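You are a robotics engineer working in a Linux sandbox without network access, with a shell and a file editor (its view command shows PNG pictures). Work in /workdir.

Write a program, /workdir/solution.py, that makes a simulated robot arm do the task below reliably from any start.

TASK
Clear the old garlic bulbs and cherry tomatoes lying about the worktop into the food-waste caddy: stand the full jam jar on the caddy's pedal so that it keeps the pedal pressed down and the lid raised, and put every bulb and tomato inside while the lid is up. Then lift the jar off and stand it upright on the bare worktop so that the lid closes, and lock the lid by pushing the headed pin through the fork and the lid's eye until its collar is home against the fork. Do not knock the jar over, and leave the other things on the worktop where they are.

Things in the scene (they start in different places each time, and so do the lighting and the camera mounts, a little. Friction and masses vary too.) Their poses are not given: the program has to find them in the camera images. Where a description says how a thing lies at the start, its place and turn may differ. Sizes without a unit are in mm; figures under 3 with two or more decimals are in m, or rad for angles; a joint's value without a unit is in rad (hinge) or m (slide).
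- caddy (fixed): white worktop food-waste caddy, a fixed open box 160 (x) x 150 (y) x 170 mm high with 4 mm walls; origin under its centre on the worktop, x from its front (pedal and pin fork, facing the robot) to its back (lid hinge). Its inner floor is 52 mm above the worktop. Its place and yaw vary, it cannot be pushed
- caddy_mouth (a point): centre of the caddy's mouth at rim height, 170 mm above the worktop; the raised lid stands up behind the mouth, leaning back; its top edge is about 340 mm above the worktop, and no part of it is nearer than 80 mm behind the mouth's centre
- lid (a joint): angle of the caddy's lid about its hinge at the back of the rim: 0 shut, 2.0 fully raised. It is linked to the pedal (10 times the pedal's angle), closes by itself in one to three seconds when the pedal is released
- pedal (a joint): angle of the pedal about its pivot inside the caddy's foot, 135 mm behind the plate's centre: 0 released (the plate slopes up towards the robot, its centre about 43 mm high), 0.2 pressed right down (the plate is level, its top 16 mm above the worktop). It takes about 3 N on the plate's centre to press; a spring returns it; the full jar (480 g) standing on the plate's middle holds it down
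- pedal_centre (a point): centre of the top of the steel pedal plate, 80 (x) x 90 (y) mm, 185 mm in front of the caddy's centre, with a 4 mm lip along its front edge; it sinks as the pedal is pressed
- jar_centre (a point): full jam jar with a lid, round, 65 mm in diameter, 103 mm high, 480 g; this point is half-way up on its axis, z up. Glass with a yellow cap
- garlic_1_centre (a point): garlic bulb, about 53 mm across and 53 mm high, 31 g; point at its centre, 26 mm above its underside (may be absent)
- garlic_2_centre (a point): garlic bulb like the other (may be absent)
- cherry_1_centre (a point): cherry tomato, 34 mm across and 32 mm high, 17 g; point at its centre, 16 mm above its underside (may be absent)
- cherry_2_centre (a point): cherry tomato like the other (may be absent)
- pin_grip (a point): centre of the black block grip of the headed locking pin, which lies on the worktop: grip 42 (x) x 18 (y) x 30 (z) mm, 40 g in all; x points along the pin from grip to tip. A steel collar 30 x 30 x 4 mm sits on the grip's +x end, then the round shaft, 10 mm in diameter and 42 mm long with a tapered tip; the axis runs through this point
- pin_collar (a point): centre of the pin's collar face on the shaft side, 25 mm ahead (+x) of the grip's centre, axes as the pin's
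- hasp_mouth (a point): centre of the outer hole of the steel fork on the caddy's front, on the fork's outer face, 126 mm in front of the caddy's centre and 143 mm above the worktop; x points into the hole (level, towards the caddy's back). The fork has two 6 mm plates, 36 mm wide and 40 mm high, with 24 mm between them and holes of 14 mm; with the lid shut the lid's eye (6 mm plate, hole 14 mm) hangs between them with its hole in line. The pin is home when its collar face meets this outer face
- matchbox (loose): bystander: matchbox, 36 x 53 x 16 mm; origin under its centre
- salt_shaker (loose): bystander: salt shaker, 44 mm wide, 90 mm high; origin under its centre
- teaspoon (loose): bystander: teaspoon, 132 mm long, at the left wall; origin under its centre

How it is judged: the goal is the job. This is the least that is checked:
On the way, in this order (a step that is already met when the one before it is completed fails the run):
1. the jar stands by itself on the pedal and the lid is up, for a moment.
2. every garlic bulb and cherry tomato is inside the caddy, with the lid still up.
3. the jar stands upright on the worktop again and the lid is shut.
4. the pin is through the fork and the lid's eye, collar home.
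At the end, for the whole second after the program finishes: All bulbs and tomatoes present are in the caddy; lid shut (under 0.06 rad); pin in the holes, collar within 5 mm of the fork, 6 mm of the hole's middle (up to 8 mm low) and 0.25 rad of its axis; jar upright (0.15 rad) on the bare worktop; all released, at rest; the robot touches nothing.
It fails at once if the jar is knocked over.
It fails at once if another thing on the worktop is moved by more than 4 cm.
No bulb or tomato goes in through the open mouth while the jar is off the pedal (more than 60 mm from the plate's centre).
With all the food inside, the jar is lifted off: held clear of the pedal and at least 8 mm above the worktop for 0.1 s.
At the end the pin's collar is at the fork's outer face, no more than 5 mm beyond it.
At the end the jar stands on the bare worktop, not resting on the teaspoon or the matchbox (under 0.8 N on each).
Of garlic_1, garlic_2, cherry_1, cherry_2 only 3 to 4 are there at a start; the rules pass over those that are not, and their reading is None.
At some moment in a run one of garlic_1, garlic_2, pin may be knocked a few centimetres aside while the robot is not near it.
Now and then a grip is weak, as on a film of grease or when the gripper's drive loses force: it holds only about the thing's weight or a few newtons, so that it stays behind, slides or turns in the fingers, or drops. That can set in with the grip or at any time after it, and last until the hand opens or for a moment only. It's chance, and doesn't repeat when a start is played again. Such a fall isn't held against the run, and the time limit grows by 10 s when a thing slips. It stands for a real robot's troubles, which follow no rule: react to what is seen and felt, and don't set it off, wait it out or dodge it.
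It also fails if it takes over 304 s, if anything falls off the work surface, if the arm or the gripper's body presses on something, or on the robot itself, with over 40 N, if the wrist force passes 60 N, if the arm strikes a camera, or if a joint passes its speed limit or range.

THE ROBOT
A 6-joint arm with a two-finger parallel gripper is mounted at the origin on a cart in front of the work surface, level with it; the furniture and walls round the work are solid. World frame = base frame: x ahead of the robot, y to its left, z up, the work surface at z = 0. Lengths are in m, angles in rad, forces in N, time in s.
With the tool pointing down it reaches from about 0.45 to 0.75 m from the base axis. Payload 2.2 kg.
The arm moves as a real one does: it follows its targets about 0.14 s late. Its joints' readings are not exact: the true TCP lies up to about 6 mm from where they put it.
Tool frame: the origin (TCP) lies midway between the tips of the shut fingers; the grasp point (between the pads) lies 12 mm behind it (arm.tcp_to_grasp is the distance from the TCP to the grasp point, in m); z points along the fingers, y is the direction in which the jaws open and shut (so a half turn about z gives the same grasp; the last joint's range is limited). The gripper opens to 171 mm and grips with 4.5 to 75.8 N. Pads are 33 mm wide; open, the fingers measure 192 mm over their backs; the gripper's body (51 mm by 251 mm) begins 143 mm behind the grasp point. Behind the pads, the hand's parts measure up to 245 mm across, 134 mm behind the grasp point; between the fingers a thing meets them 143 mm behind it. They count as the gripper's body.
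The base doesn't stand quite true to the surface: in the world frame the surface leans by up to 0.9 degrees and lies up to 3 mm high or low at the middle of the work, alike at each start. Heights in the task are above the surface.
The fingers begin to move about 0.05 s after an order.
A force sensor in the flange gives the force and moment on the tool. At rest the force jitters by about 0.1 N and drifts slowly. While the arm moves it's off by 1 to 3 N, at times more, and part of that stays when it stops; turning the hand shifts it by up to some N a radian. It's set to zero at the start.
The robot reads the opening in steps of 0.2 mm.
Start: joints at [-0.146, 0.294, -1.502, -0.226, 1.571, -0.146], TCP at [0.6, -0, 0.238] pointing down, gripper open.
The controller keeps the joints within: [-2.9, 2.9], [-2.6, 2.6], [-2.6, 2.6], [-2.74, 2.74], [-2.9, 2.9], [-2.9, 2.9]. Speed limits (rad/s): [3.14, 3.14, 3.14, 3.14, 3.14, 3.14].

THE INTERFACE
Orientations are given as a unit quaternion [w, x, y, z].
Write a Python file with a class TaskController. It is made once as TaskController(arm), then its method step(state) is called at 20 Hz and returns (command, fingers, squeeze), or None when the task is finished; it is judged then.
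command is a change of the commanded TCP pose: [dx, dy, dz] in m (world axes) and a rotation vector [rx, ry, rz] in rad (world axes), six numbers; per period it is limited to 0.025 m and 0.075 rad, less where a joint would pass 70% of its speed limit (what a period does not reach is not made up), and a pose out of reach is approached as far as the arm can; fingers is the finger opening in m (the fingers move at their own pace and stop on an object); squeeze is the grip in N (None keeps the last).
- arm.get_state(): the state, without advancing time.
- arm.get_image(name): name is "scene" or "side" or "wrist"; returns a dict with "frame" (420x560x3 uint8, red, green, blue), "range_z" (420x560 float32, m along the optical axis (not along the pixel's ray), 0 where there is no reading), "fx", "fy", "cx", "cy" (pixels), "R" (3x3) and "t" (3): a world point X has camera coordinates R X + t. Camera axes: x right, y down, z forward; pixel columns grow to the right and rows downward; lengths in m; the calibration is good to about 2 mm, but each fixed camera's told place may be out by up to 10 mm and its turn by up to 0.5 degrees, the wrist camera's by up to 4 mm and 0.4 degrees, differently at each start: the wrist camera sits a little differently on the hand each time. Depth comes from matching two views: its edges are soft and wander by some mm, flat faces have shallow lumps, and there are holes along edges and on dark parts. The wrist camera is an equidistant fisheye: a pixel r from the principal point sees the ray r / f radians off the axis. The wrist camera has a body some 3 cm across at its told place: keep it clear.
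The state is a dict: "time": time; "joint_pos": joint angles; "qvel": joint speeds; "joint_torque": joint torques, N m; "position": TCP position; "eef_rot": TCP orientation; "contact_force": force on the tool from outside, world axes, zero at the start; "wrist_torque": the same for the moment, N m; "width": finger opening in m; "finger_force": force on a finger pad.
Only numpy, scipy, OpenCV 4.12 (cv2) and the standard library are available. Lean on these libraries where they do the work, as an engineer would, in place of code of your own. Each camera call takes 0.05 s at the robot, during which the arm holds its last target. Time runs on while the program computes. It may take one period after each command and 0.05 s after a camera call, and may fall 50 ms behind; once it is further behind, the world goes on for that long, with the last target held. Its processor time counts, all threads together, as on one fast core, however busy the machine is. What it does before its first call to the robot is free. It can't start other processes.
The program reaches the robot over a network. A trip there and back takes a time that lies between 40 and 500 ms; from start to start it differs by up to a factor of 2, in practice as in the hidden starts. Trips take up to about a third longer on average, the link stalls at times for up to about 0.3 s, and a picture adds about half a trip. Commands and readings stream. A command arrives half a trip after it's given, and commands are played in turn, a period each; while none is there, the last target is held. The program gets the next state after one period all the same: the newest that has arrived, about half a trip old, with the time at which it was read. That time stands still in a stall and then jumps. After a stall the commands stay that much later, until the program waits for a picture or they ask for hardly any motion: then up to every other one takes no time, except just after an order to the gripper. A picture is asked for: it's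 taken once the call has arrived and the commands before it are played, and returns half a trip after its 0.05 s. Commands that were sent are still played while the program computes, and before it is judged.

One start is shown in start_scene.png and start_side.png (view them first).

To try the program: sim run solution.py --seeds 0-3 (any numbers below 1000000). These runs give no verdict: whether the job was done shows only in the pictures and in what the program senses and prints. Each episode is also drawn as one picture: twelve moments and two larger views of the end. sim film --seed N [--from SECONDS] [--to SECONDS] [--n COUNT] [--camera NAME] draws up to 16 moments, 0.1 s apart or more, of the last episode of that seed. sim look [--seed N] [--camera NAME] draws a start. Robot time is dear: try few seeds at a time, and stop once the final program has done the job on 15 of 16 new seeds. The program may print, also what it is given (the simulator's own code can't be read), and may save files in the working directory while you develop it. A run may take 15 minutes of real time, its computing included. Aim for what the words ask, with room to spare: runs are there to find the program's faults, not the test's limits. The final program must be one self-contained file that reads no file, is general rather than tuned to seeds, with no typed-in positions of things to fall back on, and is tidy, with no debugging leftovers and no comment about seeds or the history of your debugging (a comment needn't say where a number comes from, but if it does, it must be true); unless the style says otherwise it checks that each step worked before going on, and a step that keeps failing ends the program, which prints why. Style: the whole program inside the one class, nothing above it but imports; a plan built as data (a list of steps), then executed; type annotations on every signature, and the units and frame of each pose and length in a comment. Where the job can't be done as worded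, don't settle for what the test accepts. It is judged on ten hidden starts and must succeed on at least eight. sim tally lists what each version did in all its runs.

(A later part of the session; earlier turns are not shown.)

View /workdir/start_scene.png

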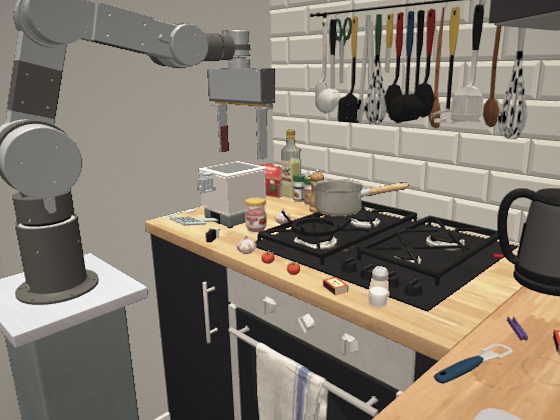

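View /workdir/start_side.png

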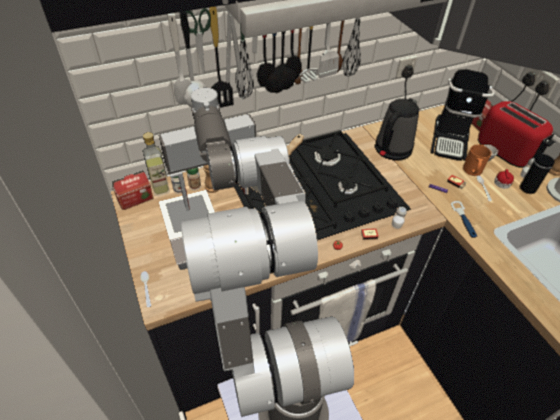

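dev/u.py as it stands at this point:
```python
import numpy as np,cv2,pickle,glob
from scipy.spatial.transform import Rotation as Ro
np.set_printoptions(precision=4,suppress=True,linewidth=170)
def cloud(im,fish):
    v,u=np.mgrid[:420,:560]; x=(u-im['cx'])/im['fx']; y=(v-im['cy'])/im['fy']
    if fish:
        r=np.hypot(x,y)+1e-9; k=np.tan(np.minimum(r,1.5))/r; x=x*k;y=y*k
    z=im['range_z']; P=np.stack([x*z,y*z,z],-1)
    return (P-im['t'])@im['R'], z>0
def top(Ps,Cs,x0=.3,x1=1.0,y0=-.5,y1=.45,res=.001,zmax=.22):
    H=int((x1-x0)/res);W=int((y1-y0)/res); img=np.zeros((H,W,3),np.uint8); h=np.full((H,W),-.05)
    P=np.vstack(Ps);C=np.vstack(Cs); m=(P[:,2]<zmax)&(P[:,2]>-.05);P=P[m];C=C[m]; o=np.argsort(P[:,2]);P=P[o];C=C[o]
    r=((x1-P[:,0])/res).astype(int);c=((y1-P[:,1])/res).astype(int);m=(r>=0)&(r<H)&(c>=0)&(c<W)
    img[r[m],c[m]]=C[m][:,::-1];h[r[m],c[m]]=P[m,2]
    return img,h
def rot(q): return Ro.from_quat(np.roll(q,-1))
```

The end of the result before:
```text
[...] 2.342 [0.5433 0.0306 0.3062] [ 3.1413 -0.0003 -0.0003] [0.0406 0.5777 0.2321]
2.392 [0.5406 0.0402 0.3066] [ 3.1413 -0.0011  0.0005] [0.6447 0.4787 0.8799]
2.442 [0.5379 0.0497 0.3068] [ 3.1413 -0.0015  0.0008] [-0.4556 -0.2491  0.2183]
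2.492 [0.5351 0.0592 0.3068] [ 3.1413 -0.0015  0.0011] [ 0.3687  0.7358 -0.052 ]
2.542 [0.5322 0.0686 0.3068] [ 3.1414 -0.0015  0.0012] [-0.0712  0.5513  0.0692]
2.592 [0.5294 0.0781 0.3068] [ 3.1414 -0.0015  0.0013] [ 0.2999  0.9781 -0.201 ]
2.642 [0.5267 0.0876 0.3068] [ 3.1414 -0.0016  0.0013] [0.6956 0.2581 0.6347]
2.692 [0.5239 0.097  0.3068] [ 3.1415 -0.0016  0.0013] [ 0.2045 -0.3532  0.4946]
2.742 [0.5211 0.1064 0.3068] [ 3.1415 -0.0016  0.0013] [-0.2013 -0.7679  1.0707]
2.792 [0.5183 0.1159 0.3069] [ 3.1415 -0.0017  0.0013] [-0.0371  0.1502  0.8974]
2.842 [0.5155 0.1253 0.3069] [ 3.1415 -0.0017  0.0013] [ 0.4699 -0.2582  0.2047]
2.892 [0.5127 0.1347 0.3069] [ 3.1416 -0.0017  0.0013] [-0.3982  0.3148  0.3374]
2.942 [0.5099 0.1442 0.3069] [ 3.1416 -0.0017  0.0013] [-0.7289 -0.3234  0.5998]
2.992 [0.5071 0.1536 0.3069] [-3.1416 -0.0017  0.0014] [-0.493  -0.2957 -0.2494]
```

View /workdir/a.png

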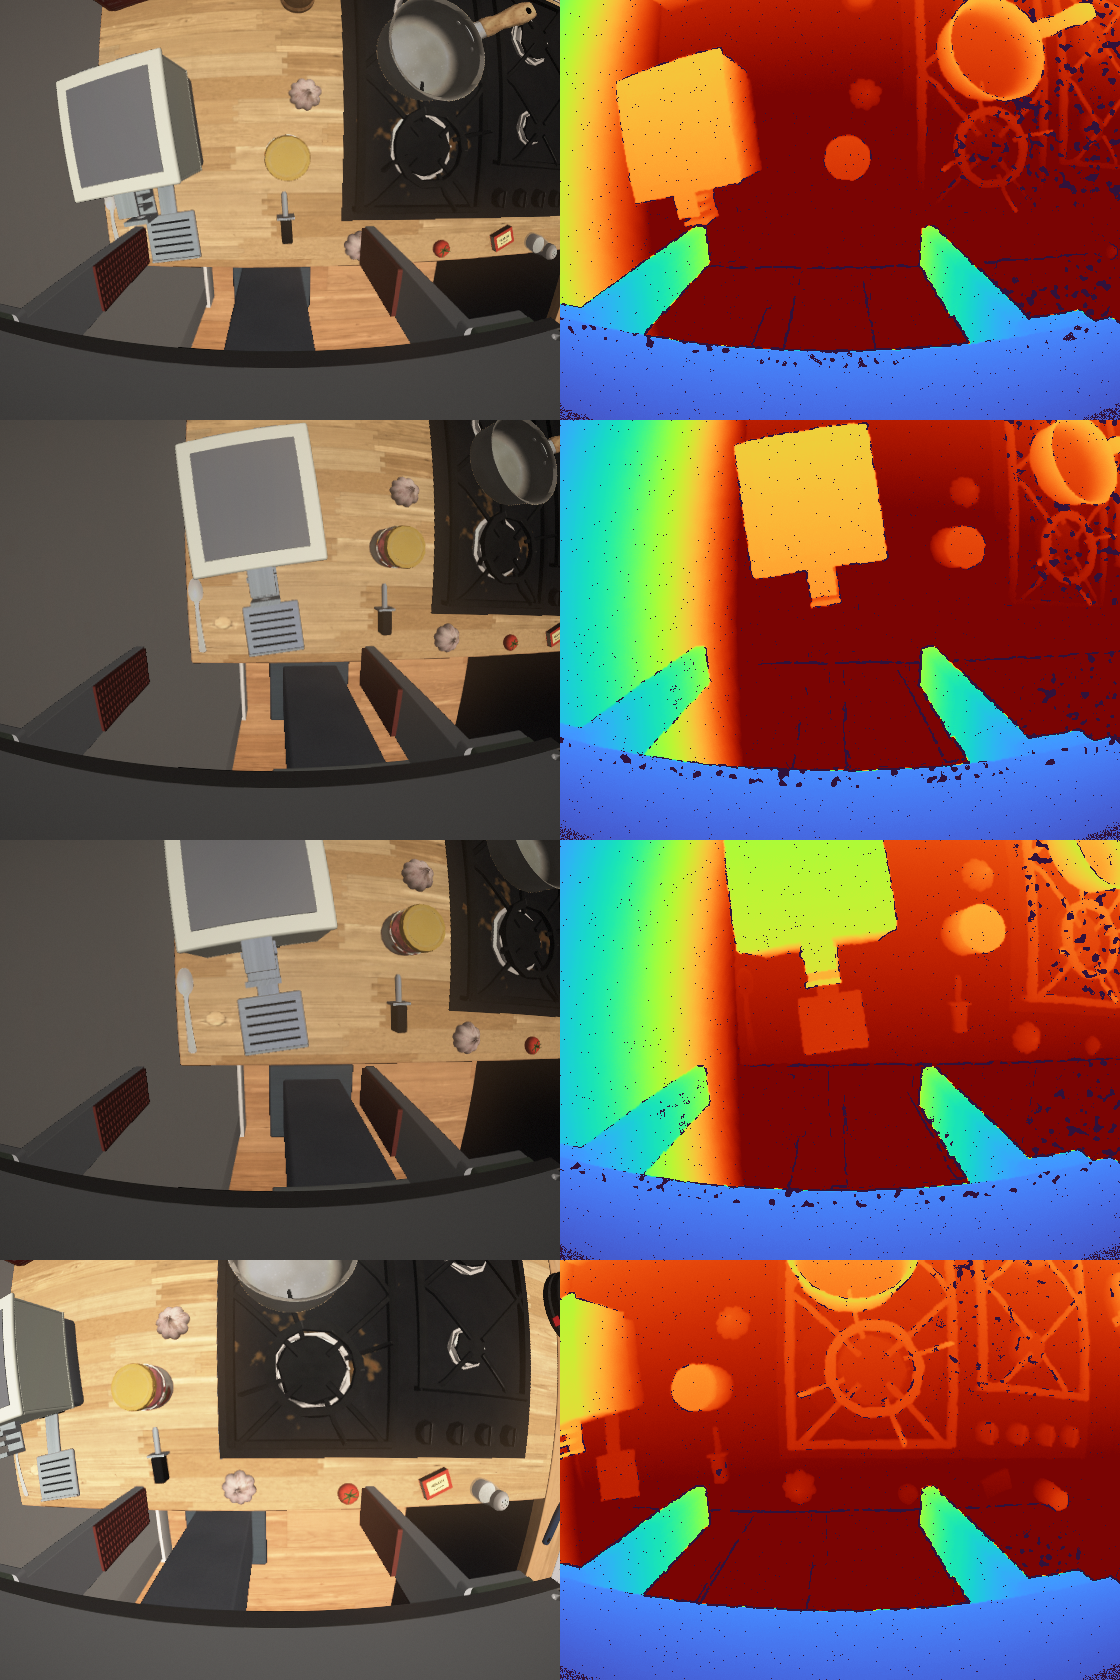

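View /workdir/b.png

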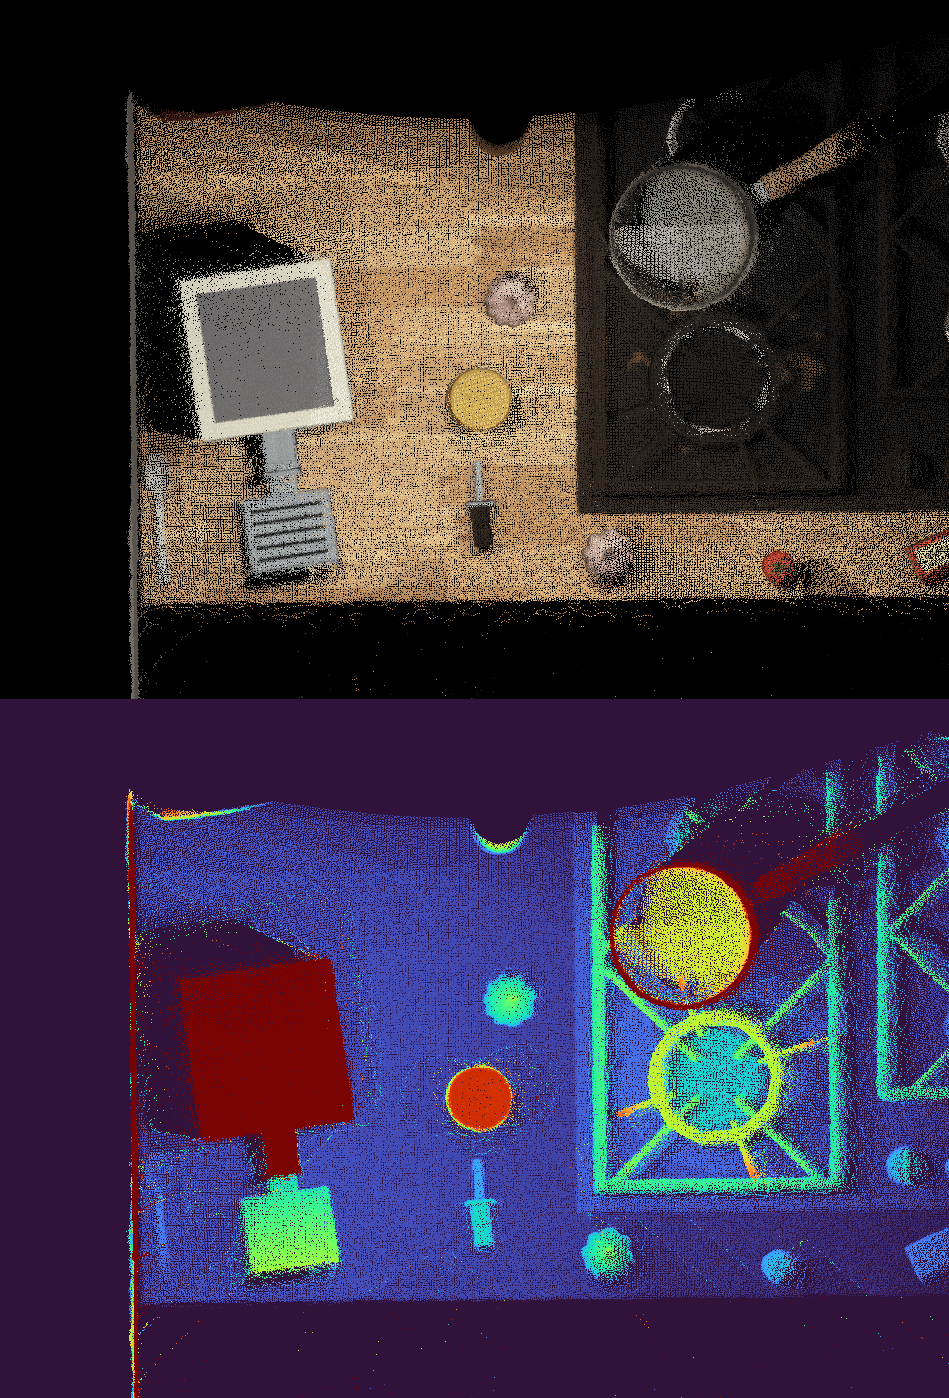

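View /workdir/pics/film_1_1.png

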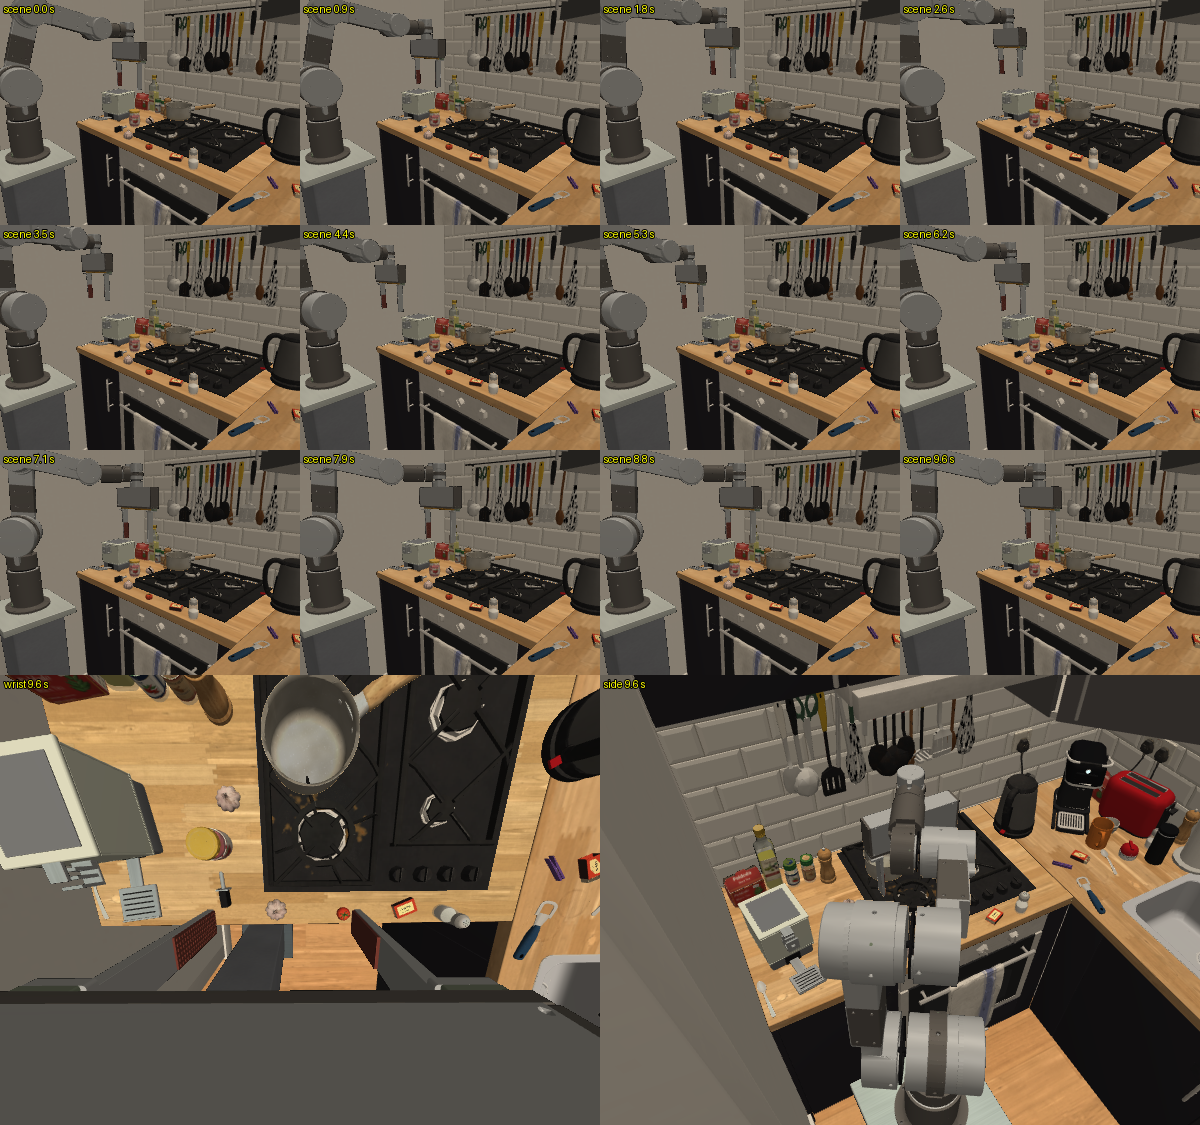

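```bash
cd /workdir; cat > dev/b.py <<'E'
from u import *
from scipy.optimize import least_squares
D,log=pickle.load(open(glob.glob('data/probe*')[0],'rb'))
Q=np.array([s['joint_pos'] for s in log]);X=np.array([s['position'] for s in log])
def fk(p,q):
    h,a,b,c,d,off,o2,o3=p
    a1=q[:,1]+o2;a2=q[:,1]-q[:,2]+o3;a3=q[:,1]-q[:,2]+q[:,3]
    r=a*np.sin(a1)+b*np.sin(a2)+c*np.sin(a3)+d*np.cos(a3);z=h+a*np.cos(a1)+b*np.cos(a2)+c*np.cos(a3)-d*np.sin(a3)
    return np.stack([r*np.cos(q[:,0])-off*np.sin(q[:,0]),r*np.sin(q[:,0])+off*np.cos(q[:,0]),z],1)
r=least_squares(lambda p:(fk(p,Q)-X).ravel(),[.2,.4,.4,.1,.35,.087,0,0]);print(r.x,np.abs(r.fun).max())
Ps=[];Cs=[]
for c,im,st in D:
    if c!='wrist':
        P,m=cloud(im,0);Ps.append(P[m]);Cs.append(im['frame'][m])
P=np.vstack(Ps[2:]);C=np.vstack(Cs[2:])
img=np.full((1100,1300,3),255,np.uint8);m=(P[:,1]>-.6)&(P[:,1]<.29)
r=((1-P[:,2])*1000).astype(int);c=((P[:,0]+.15)*1000).astype(int);m&=(r>=0)&(r<1099)&(c>=0)&(c<1299)
for a in (0,1):
  for b in (0,1): img[r[m]+a,c[m]+b]=C[m][:,::-1]
for k in range(12): cv2.line(img,(150+k*100,0),(150+k*100,1100),(255,0,0));cv2.line(img,(0,k*100),(1300,k*100),(255,0,0))
cv2.imwrite('a.png',img)
c,im,st=D[4];P,m=cloud(im,1);T=(P[m]-st['position'])@rot(st['eef_rot']).as_matrix();C=im['frame'][m]
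k=(T[:,2]<.03)&(abs(T[:,1])<.14);T=T[k];C=C[k]
img=np.full((840,1500,3),255,np.uint8)
for p,cc in zip(T,C):
    cv2.circle(img,(int(450+p[1]*3000),int(750+p[2]*3000)),1,[int(x) for x in cc[::-1]],-1)
    cv2.circle(img,(int(1200+p[0]*3000),int(750+p[2]*3000)),1,[int(x) for x in cc[::-1]],-1)
cv2.line(img,(0,750),(1500,750),(255,0,0));cv2.line(img,(450,0),(450,840),(255,0,0));cv2.line(img,(1200,0),(1200,840),(255,0,0))
cv2.imwrite('b.png',img)
c,im,st=D[4];P,m=cloud(im,1);k=m&(P[...,1]>.3)&(P[...,2]>0.02)&(P[...,1]<.34)&(P[...,0]>.4);print(np.percentile(P[k][:,1],[5,50,95]),P[k].min(0),P[k].max(0))
E
python3 dev/b.py
for s in $(seq 14 41); do sim look --seed $s --camera wrist; done >/dev/null
cat > dev/c.py <<'E'
from u import *
D,log=pickle.load(open(glob.glob('data/probe*')[0],'rb'));im=D[2][1]
pos=-im['R'].T@im['t']
x,y=np.meshgrid(.85-np.arange(250)*.002,.33-np.arange(200)*.002,indexing='ij')
X=np.stack([x,y,0*x+.176],-1)@im['R'].T+im['t'];r=np.hypot(X[...,0],X[...,1]);th=np.arctan2(r,X[...,2])
mx=(im['cx']+im['fx']*th*X[...,0]/r).astype('f');my=(im['cy']+im['fx']*th*X[...,1]/r).astype('f')
o=[]
for i in range(4,44):
    a=cv2.remap(cv2.imread(f'pics/look_{i}.png'),mx,my,1)
    for yy in (.1,.2,.3): cv2.line(a,(int((.33-yy)*500),0),(int((.33-yy)*500),250),(255,0,0))
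    for xx in (.5,.6,.7): cv2.line(a,(0,int((.85-xx)*500)),(200,int((.85-xx)*500)),(255,0,0))
    o.append(a)
cv2.imwrite('m.png',np.vstack([np.hstack(o[i*8:i*8+8]) for i in range(5)]))
o=[cv2.resize(cv2.imread(f'pics/look_{i}.png')[60:330,150:],None,fx=.9,fy=.9) for i in range(16,44)]
cv2.imwrite('m2.png',np.vstack([np.hstack(o[i*4:i*4+4]) for i in range(7)]))
E
python3 dev/c.py
```

View /workdir/a.png

View /workdir/b.png

View /workdir/m.png

View /workdir/m2.png

```text
[ 0.3192  0.3147  0.2872  0.2224  0.3176  0.0875 -0.     -0.    ] 0.0006788187580169672
[0.3126 0.3147 0.3175] [0.4  0.3  0.02] [0.8239 0.3204 0.4317]
```

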